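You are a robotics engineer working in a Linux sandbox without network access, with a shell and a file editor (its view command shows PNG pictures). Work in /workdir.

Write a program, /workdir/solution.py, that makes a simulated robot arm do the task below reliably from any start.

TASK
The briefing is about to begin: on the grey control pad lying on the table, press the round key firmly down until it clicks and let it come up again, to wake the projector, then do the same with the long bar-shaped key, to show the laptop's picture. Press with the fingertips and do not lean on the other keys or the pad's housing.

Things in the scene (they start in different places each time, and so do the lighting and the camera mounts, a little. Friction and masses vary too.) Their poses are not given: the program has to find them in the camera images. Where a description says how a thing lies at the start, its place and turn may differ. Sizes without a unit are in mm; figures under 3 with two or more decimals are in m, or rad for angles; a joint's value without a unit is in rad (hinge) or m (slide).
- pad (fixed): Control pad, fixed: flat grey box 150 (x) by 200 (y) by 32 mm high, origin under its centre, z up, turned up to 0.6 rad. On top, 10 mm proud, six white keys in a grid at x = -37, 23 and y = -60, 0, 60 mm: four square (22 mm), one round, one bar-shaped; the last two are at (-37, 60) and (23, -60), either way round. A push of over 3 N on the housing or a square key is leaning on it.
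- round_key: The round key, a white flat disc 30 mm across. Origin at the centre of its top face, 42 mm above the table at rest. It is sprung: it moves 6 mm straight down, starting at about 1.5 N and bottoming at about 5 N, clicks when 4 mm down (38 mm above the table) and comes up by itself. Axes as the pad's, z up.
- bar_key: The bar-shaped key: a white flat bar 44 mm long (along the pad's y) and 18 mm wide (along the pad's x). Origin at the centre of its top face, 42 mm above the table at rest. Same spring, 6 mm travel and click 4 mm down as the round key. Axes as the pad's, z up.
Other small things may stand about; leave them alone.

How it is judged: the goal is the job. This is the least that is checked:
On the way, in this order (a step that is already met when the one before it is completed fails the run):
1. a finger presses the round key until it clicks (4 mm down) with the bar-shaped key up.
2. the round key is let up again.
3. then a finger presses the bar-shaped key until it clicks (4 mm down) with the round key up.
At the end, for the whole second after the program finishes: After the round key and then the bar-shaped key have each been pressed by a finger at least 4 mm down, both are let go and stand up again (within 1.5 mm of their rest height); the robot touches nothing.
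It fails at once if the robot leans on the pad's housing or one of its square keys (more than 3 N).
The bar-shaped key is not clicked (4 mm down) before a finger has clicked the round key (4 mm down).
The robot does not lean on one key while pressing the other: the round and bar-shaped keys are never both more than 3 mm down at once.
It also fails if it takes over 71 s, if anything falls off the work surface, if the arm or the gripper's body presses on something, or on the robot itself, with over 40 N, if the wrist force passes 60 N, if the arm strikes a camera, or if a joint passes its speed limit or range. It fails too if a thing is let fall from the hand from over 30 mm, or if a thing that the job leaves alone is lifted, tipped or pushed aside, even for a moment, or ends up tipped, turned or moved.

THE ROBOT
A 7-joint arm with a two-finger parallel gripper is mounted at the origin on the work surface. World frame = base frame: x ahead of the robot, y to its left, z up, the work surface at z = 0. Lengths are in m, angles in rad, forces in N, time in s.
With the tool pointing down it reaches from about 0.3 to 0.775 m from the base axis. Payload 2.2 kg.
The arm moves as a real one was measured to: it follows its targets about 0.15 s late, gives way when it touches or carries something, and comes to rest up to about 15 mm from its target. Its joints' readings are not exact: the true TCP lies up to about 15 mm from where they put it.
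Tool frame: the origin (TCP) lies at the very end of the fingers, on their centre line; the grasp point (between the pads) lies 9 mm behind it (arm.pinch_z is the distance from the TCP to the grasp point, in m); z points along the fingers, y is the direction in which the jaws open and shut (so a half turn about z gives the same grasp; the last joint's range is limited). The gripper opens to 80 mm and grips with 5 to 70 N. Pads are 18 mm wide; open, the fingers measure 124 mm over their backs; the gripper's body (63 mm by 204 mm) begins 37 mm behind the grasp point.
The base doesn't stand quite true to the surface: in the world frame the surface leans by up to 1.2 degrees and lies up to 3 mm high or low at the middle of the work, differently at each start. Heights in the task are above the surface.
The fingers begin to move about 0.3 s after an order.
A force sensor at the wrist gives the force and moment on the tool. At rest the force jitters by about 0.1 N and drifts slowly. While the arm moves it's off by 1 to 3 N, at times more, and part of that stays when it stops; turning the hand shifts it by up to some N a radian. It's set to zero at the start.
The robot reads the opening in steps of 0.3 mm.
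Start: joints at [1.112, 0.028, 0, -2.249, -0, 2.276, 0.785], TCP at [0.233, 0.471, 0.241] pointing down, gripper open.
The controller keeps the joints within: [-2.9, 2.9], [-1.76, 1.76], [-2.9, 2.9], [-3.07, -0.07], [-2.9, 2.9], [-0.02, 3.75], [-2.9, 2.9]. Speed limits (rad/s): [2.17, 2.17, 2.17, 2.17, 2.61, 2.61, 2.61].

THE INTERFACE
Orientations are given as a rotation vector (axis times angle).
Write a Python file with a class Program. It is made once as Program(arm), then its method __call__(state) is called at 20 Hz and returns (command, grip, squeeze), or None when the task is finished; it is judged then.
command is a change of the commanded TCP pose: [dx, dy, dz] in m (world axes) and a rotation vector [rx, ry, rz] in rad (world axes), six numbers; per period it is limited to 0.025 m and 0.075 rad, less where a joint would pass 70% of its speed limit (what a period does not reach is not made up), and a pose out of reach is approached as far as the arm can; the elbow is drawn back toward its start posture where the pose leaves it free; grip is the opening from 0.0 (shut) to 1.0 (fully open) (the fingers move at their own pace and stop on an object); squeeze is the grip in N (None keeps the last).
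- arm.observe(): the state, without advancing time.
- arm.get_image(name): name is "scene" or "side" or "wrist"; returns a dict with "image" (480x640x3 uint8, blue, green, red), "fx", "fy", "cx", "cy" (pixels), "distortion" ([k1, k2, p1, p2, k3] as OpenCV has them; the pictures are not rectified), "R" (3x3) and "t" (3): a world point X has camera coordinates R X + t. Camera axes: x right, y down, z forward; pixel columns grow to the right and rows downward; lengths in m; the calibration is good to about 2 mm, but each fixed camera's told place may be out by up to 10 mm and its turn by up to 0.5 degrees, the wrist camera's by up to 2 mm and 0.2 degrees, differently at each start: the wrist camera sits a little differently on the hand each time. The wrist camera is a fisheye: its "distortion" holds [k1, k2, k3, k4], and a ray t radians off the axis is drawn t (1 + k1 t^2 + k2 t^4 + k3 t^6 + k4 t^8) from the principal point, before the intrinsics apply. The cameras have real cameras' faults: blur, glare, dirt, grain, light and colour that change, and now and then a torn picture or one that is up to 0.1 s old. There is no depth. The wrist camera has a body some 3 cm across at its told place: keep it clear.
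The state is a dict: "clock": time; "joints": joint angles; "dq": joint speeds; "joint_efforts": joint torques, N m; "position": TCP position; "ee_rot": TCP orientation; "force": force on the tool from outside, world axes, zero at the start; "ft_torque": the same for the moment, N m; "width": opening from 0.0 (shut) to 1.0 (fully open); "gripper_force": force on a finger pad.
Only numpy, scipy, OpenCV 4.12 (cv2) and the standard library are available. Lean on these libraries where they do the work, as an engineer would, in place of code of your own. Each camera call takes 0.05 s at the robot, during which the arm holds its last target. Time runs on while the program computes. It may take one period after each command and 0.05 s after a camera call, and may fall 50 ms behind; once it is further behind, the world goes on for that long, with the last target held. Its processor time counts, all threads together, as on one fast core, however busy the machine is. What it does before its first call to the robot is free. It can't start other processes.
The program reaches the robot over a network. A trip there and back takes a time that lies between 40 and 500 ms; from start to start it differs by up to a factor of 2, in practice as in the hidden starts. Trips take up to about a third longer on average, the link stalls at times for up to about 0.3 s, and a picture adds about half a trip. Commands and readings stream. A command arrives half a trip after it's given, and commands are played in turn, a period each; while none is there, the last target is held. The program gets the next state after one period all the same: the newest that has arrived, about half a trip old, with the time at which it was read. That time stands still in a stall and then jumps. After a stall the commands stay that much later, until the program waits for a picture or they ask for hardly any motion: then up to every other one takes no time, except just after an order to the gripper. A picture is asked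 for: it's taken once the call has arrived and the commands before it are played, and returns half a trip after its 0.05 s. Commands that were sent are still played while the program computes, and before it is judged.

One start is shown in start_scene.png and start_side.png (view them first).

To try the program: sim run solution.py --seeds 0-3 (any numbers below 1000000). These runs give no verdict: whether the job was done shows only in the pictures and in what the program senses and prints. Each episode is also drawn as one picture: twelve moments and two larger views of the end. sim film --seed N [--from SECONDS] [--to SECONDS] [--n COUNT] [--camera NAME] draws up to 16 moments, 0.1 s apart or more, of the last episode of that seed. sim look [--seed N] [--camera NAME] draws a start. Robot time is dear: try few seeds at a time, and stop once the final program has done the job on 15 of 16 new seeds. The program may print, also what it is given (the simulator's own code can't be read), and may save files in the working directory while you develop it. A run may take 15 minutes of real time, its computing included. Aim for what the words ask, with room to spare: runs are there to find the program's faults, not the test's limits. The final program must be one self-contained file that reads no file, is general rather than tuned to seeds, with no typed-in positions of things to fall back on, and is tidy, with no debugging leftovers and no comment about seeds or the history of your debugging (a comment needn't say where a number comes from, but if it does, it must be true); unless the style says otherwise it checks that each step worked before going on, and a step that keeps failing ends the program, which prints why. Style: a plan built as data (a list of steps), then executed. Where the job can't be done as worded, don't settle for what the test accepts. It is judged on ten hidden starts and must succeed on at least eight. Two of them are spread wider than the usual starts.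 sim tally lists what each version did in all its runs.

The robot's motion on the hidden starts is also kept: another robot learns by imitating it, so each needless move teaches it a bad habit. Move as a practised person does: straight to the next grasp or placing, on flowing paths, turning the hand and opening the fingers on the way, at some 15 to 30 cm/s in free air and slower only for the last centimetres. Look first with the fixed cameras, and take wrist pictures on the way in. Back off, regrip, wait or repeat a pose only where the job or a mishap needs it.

View /workdir/start_scene.png

View /workdir/start_side.png

```bash
cd /workdir; ls -la; sim --help; sim run --help; sim look --help; sim film --help; nproc; python3 -c "import scipy,numpy;print(scipy.__version__,numpy.__version__)"
```

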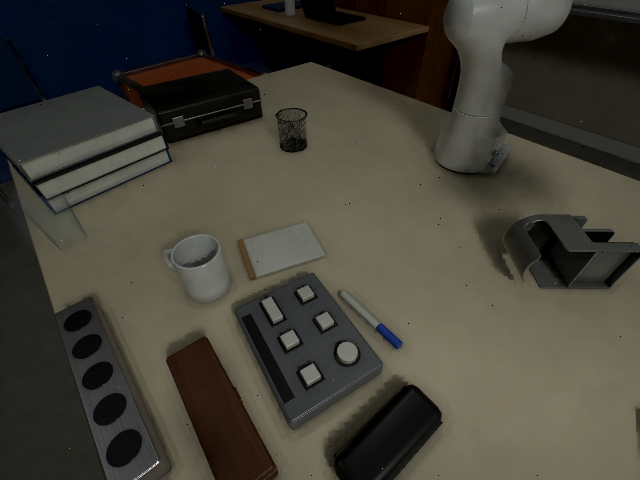

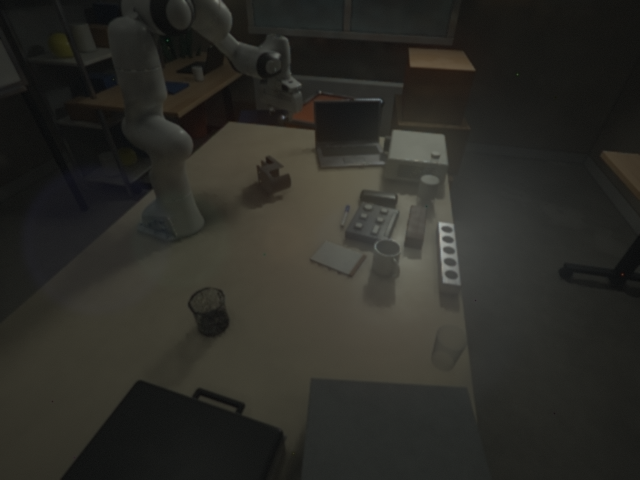

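```text
total 632
drwxr-xr-x  3 agent agent   4096 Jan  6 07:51 .
drwxr-xr-x 23 root  root    4096 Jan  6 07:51 ..
drwxr-xr-x  2 agent agent   4096 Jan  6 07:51 pics
-rw-r--r--  1 agent agent 349074 Jan  1  1970 start_scene.png
-rw-r--r--  1 agent agent 279427 Jan  1  1970 start_side.png
usage: sim [-h] {run,look,film,tally} ...

positional arguments:
  {run,look,film,tally}

options:
  -h, --help            show this help message and exit
usage: sim run [-h] [--seeds SEEDS] [--film] program

positional arguments:
  program

options:
  -h, --help     show this help message and exit
  --seeds SEEDS
  --film
usage: sim look [-h] [--seed SEED] [--camera CAMERA]

options:
  -h, --help       show this help message and exit
  --seed SEED
  --camera CAMERA
usage: sim film [-h] [--seed SEED] [--from START] [--to STOP] [--n N]
                [--camera CAMERA]

options:
  -h, --help       show this help message and exit
  --seed SEED
  --from START
  --to STOP
  --n N
  --camera CAMERA
4
1.16.1 2.3.5
```

```bash
cd /workdir; for s in 1 2 3 4 5 6; do sim look --seed $s --camera scene; done; sim look --seed 1 --camera wrist; sim look --seed 2; ls pics; sim tally
```

```text
picture: /workdir/pics/look_1.png
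picture: /workdir/pics/look_2.png
picture: /workdir/pics/look_3.png
picture: /workdir/pics/look_4.png
picture: /workdir/pics/look_5.png
picture: /workdir/pics/look_6.png
picture: /workdir/pics/look_7.png
picture: /workdir/pics/look_8.png
look_1.png
look_2.png
look_3.png
look_4.png
look_5.png
look_6.png
look_7.png
look_8.png
no runs yet
```

```bash
cd /workdir; python3 -c "
import cv2,numpy as np
I=[cv2.imread(f'pics/look_{i}.png') for i in range(1,9)]
print([i.shape for i in I])
I=[cv2.resize(i,(640,480)) for i in I]
cv2.imwrite('m.png',np.vstack([np.hstack(I[0:3]),np.hstack(I[3:6]),np.hstack(I[6:8]+[I[0]*0])]))"
```

View /workdir/m.png

```text
[(480, 640, 3), (480, 640, 3), (480, 640, 3), (480, 640, 3), (480, 640, 3), (480, 640, 3), (480, 640, 3), (480, 640, 3)]
```

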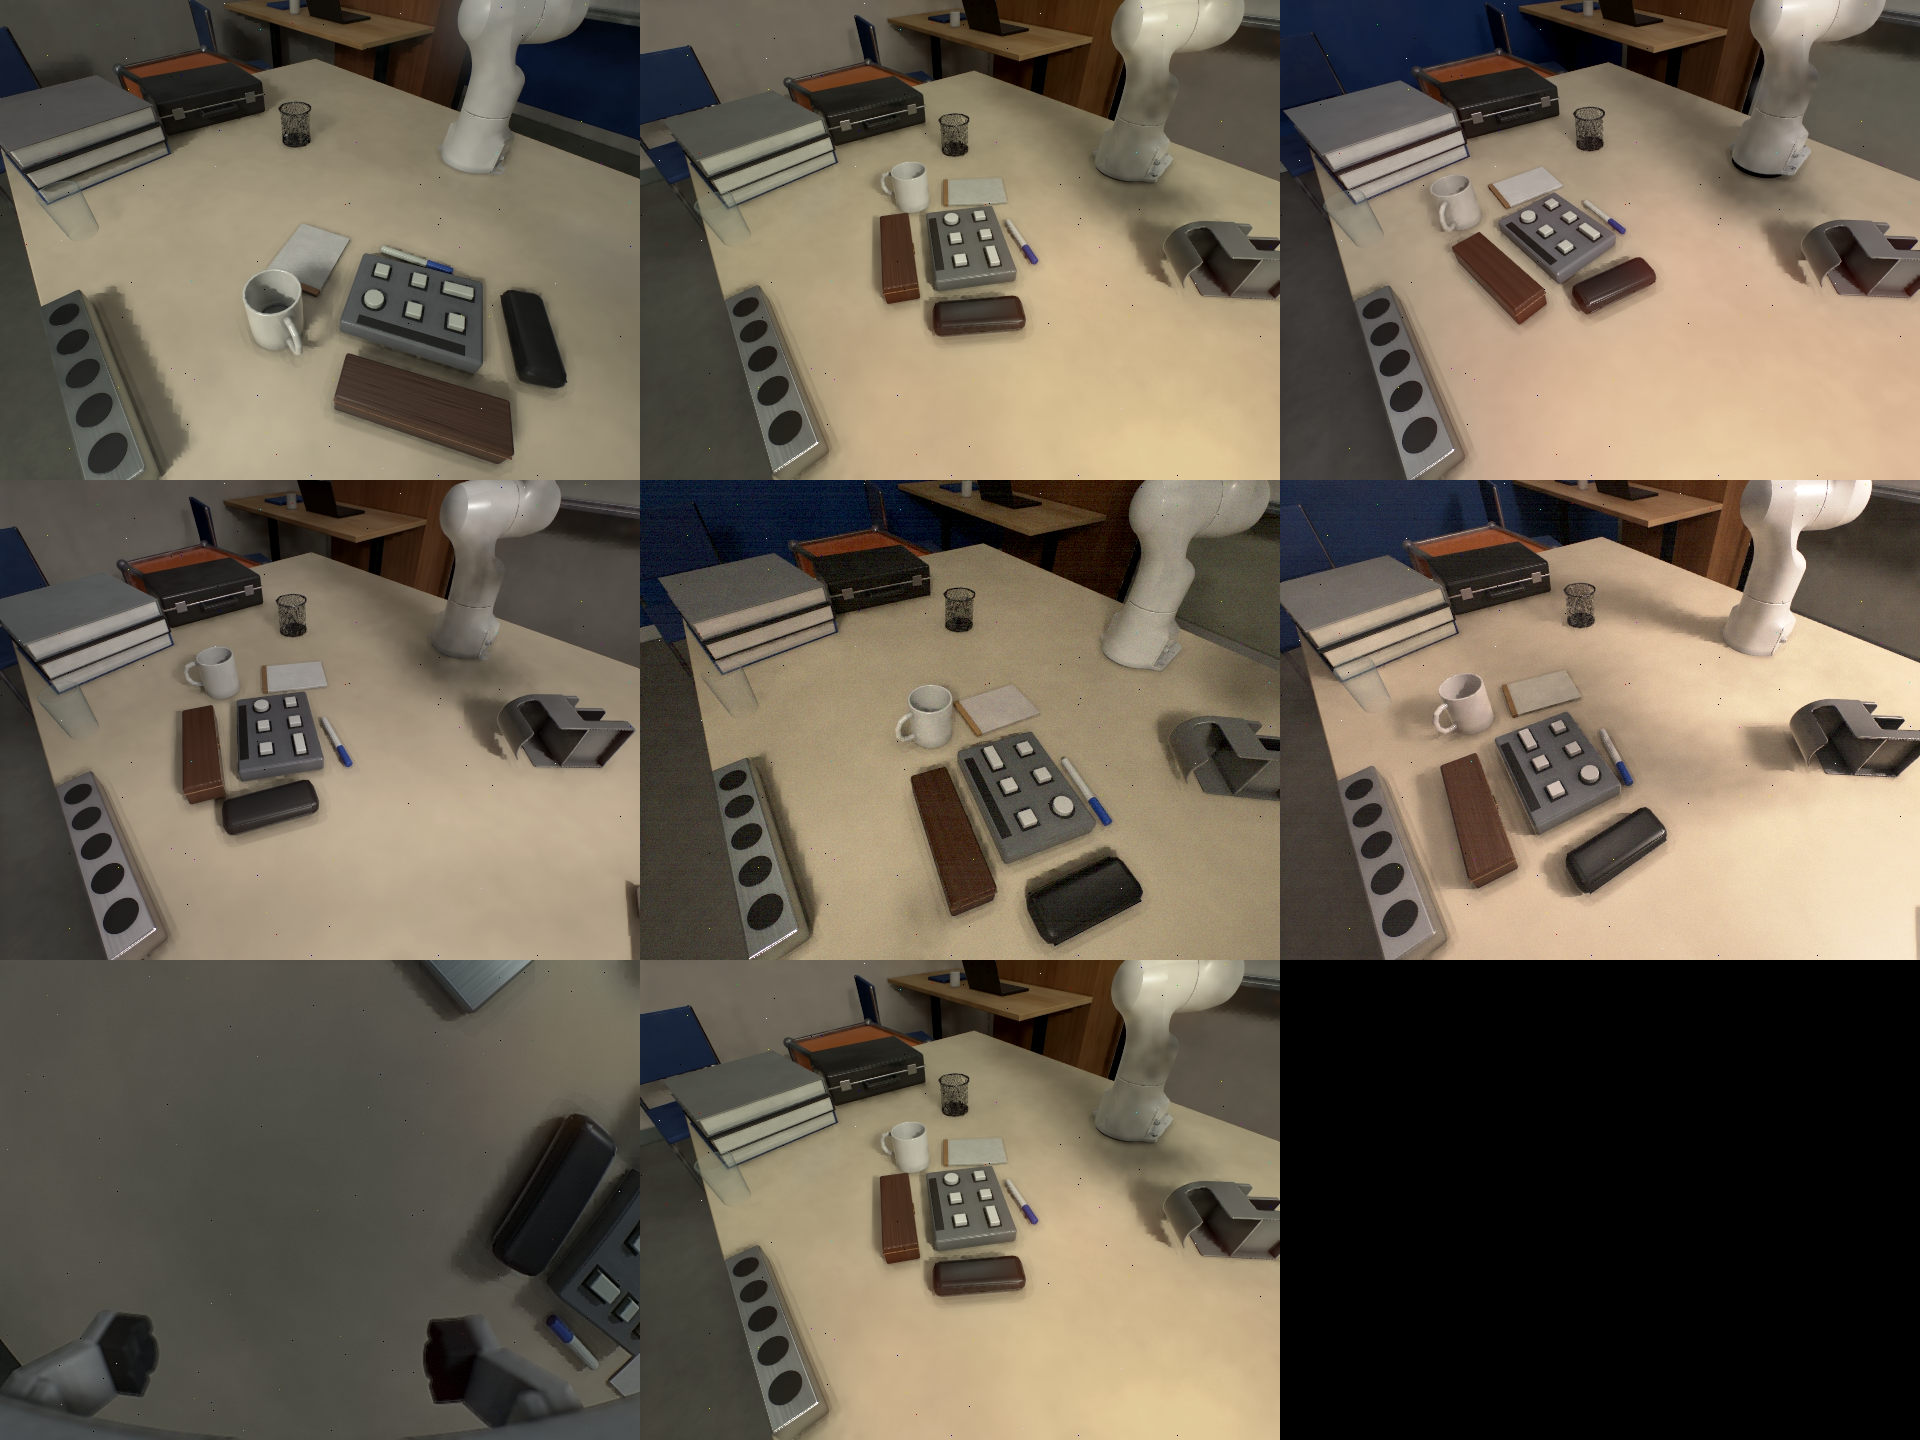

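```bash
cd /workdir; mkdir -p data; cat > grab.py <<'E'
import pickle,time,numpy as np
class Program:
    def __init__(s,arm): s.arm=arm
    def __call__(s,st):
        d={'st':st}
        for n in ['scene','side','wrist']:
            d[n]=s.arm.get_image(n); print(n,s.arm.observe()['clock'])
        np.set_printoptions(precision=4,suppress=True)
        print(st,s.arm.pinch_z,[a for a in dir(s.arm) if a[0]!='_'])
        for n in ['scene','side','wrist']:
            c=d[n]; print(n,{k:v for k,v in c.items() if k!='image'}, -np.array(c['R']).T@c['t'])
        pickle.dump(d,open(f'data/g_{time.time_ns()}.pkl','wb'))
E
sim run grab.py --seeds 0-0; ls data
```

```text
seed 0: ran (3.08 s)
  peaks (forces smoothed over 0.04 s; joint_speed as a share of its limit): {'wrist_N': 0.05, 'joint_speed': 0.0}
  printed:
    scene 0.3917
    side 0.9583
    wrist 1.6
    {'clock': 0.0, 'joints': array([ 1.1119,  0.031 ,  0.0001, -2.2482, -0.    ,  2.2763,  0.7854]), 'dq': array([-0.0009,  0.    , -0.0008, -0.0004,  0.0001,  0.0006,  0.0001]), 'joint_efforts': array([ -0.2073, -30.3374,  -0.0807,  21.1321,   0.464 ,   2.3804,
            -0.0285]), 'position': array([0.2325, 0.4707, 0.2397]), 'ee_rot': array([ 2.6671,  1.6573, -0.0037]), 'force': array([0., 0., 0.]), 'ft_torque': array([-0.0037, -0.0024, -0.0056]), 'gripper_force': 0.0, 'width': 1.0017391304347827} 0.0088 ['PlanningError', 'get_image', 'observe', 'pinch_z']
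    scene {'fx': 327.9555555555555, 'fy': 327.9555555555555, 'cx': 319.5, 'cy': 239.5, 'distortion': array([-0.0058,  0.0002,  0.    ,  0.    ,  0.    ]), 'R': array([[-0.8017,  0.5974,  0.0181],
           [ 0.4159,  0.5794, -0.701 ],
           [-0.4293, -0.5545, -0.7129]]), 't': array([ 0.4172, -0.1921,  0.8875])} [0.7953 0.3542 0.4905]
    side {'fx': 352.16666666666663, 'fy': 352.16666666666663, 'cx': 328.5466666666667, 'cy': 232.38666666666666, 'distortion': array([0., 0., 0., 0., 0.]), 'R': array([[ 0.9827,  0.1852,  0.0064],
           [ 0.1195, -0.6066, -0.786 ],
           [-0.1417,  0.7732, -0.6182]]), 't': array([-0.5371, -0.0171,  1.2482])} [ 0.7067 -0.8759  0.7616]
    wrist {'fx': 419.3, 'fy': 419.0, 'cx': 319.5, 'cy': 239.5, 'distortion': array([-0.012,  0.   ,  0.   ,  0.   ]), 'R': array([[ 0.8958, -0.4445, -0.0007],
           [-0.4159, -0.8386,  0.3518],
           [-0.157 , -0.3148, -0.9361]]), 't': array([-0.0061,  0.4458,  0.5217])} [0.2728 0.5354 0.3315]
1 run
g_1799222067429436102.pkl
```

```bash
cd /workdir; rm data/*; cat > grab.py <<'E'
import pickle,time,numpy as np
class Program:
    def __init__(s,arm): s.arm=arm
    def __call__(s,st):
        d={'st':st}
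        for n in ['scene','side']:
            d[n]=s.arm.get_image(n)
        f=f'data/g_{time.time_ns()}.pkl'
        print(f,s.arm.observe()['clock'])
        pickle.dump(d,open(f,'wb'))
E
sim run grab.py --seeds 0-11 | grep -v peaks; ls data pics; python3 -c "
import numpy as np
from scipy.spatial.transform import Rotation as R
T=R.from_rotvec([ 2.6671,  1.6573, -0.0037]).as_matrix();print(T)
print(T.T@(np.array([0.2728,0.5354,0.3315])-[0.2325, 0.4707, 0.2397]))
print(np.array([[ 0.8958, -0.4445, -0.0007],[-0.4159, -0.8386,  0.3518],[-0.157 , -0.3148, -0.9361]])@T)"
```

```text
seed 0: ran (2.46 s)
  printed:
    data/g_1799222080145250396.pkl 0.9583
seed 1: ran (2.72 s)
  printed:
    data/g_1799222083178288293.pkl 1.125
seed 2: ran (2.53 s)
  printed:
    data/g_1799222083387252726.pkl 1.0333
seed 3: ran (2.48 s)
  printed:
    data/g_1799222083296133258.pkl 0.9917
seed 4: ran (2.92 s)
  printed:
    data/g_1799222086869159185.pkl 1.3917
seed 5: ran (2.79 s)
  printed:
    data/g_1799222089444795908.pkl 1.275
seed 6: ran (2.89 s)
  printed:
    data/g_1799222089893987940.pkl 1.3667
seed 7: ran (2.68 s)
  printed:
    data/g_1799222091914455095.pkl 1.1833
seed 8: ran (2.97 s)
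  printed:
    data/g_1799222095088934673.pkl 1.3833
seed 9: ran (2.7 s)
  printed:
    data/g_1799222096610609727.pkl 1.2083
seed 10: ran (2.36 s)
  printed:
    data/g_1799222096838123683.pkl 0.8833
seed 11: ran (2.71 s)
  printed:
    data/g_1799222099016238844.pkl 1.125
12 run
data:
g_1799222080145250396.pkl
g_1799222083178288293.pkl
g_1799222083296133258.pkl
g_1799222083387252726.pkl
g_1799222086869159185.pkl
g_1799222089444795908.pkl
g_1799222089893987940.pkl
g_1799222091914455095.pkl
g_1799222095088934673.pkl
g_1799222096610609727.pkl
g_1799222096838123683.pkl
g_1799222099016238844.pkl

pics:
look_1.png
look_2.png
look_3.png
look_4.png
look_5.png
look_6.png
look_7.png
look_8.png
[[ 4.42873573e-01  8.96583267e-01 -1.20136320e-03]
 [ 8.96579694e-01 -4.42875200e-01 -2.53172612e-03]
 [-2.80195724e-03  4.41167436e-05 -9.99996074e-01]]
[ 0.07559929  0.00748233 -0.09201186]
[[-1.80156606e-03  1.00001729e+00  7.49168359e-04]
 [-9.37048579e-01 -1.47831785e-03 -3.49175866e-01]
 [-3.49151526e-01 -1.38775768e-03  9.37081926e-01]]
```

```bash
cd /workdir; cat > rect.py <<'E'
import pickle,glob,cv2,numpy as np
def proj(c,P):
    K=np.array([[c['fx'],0,c['cx']],[0,c['fy'],c['cy']],[0,0,1]])
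    return cv2.projectPoints(P.reshape(-1,3),cv2.Rodrigues(np.array(c['R']))[0],np.array(c['t']),K,np.array(c['distortion']))[0].reshape(P.shape[:-1]+(2,)).astype(np.float32)
X,Y=np.meshgrid(np.arange(.3,.8,.00125),np.arange(.35,-.35,-.00125))
for n in ['scene','side']:
  o=[]
  for f in sorted(glob.glob('data/g_*')):
    c=pickle.load(open(f,'rb'))[n]
    m=proj(c,np.dstack([X,Y,X*0+.042]))
    o.append(cv2.remap(c['image'],m,None,cv2.INTER_CUBIC))
  cv2.imwrite(f'r_{n}.png',np.vstack([np.hstack(o[i:i+4]) for i in (0,4,8)]))
E
python3 rect.py
```

View /workdir/r_scene.png

View /workdir/r_side.png

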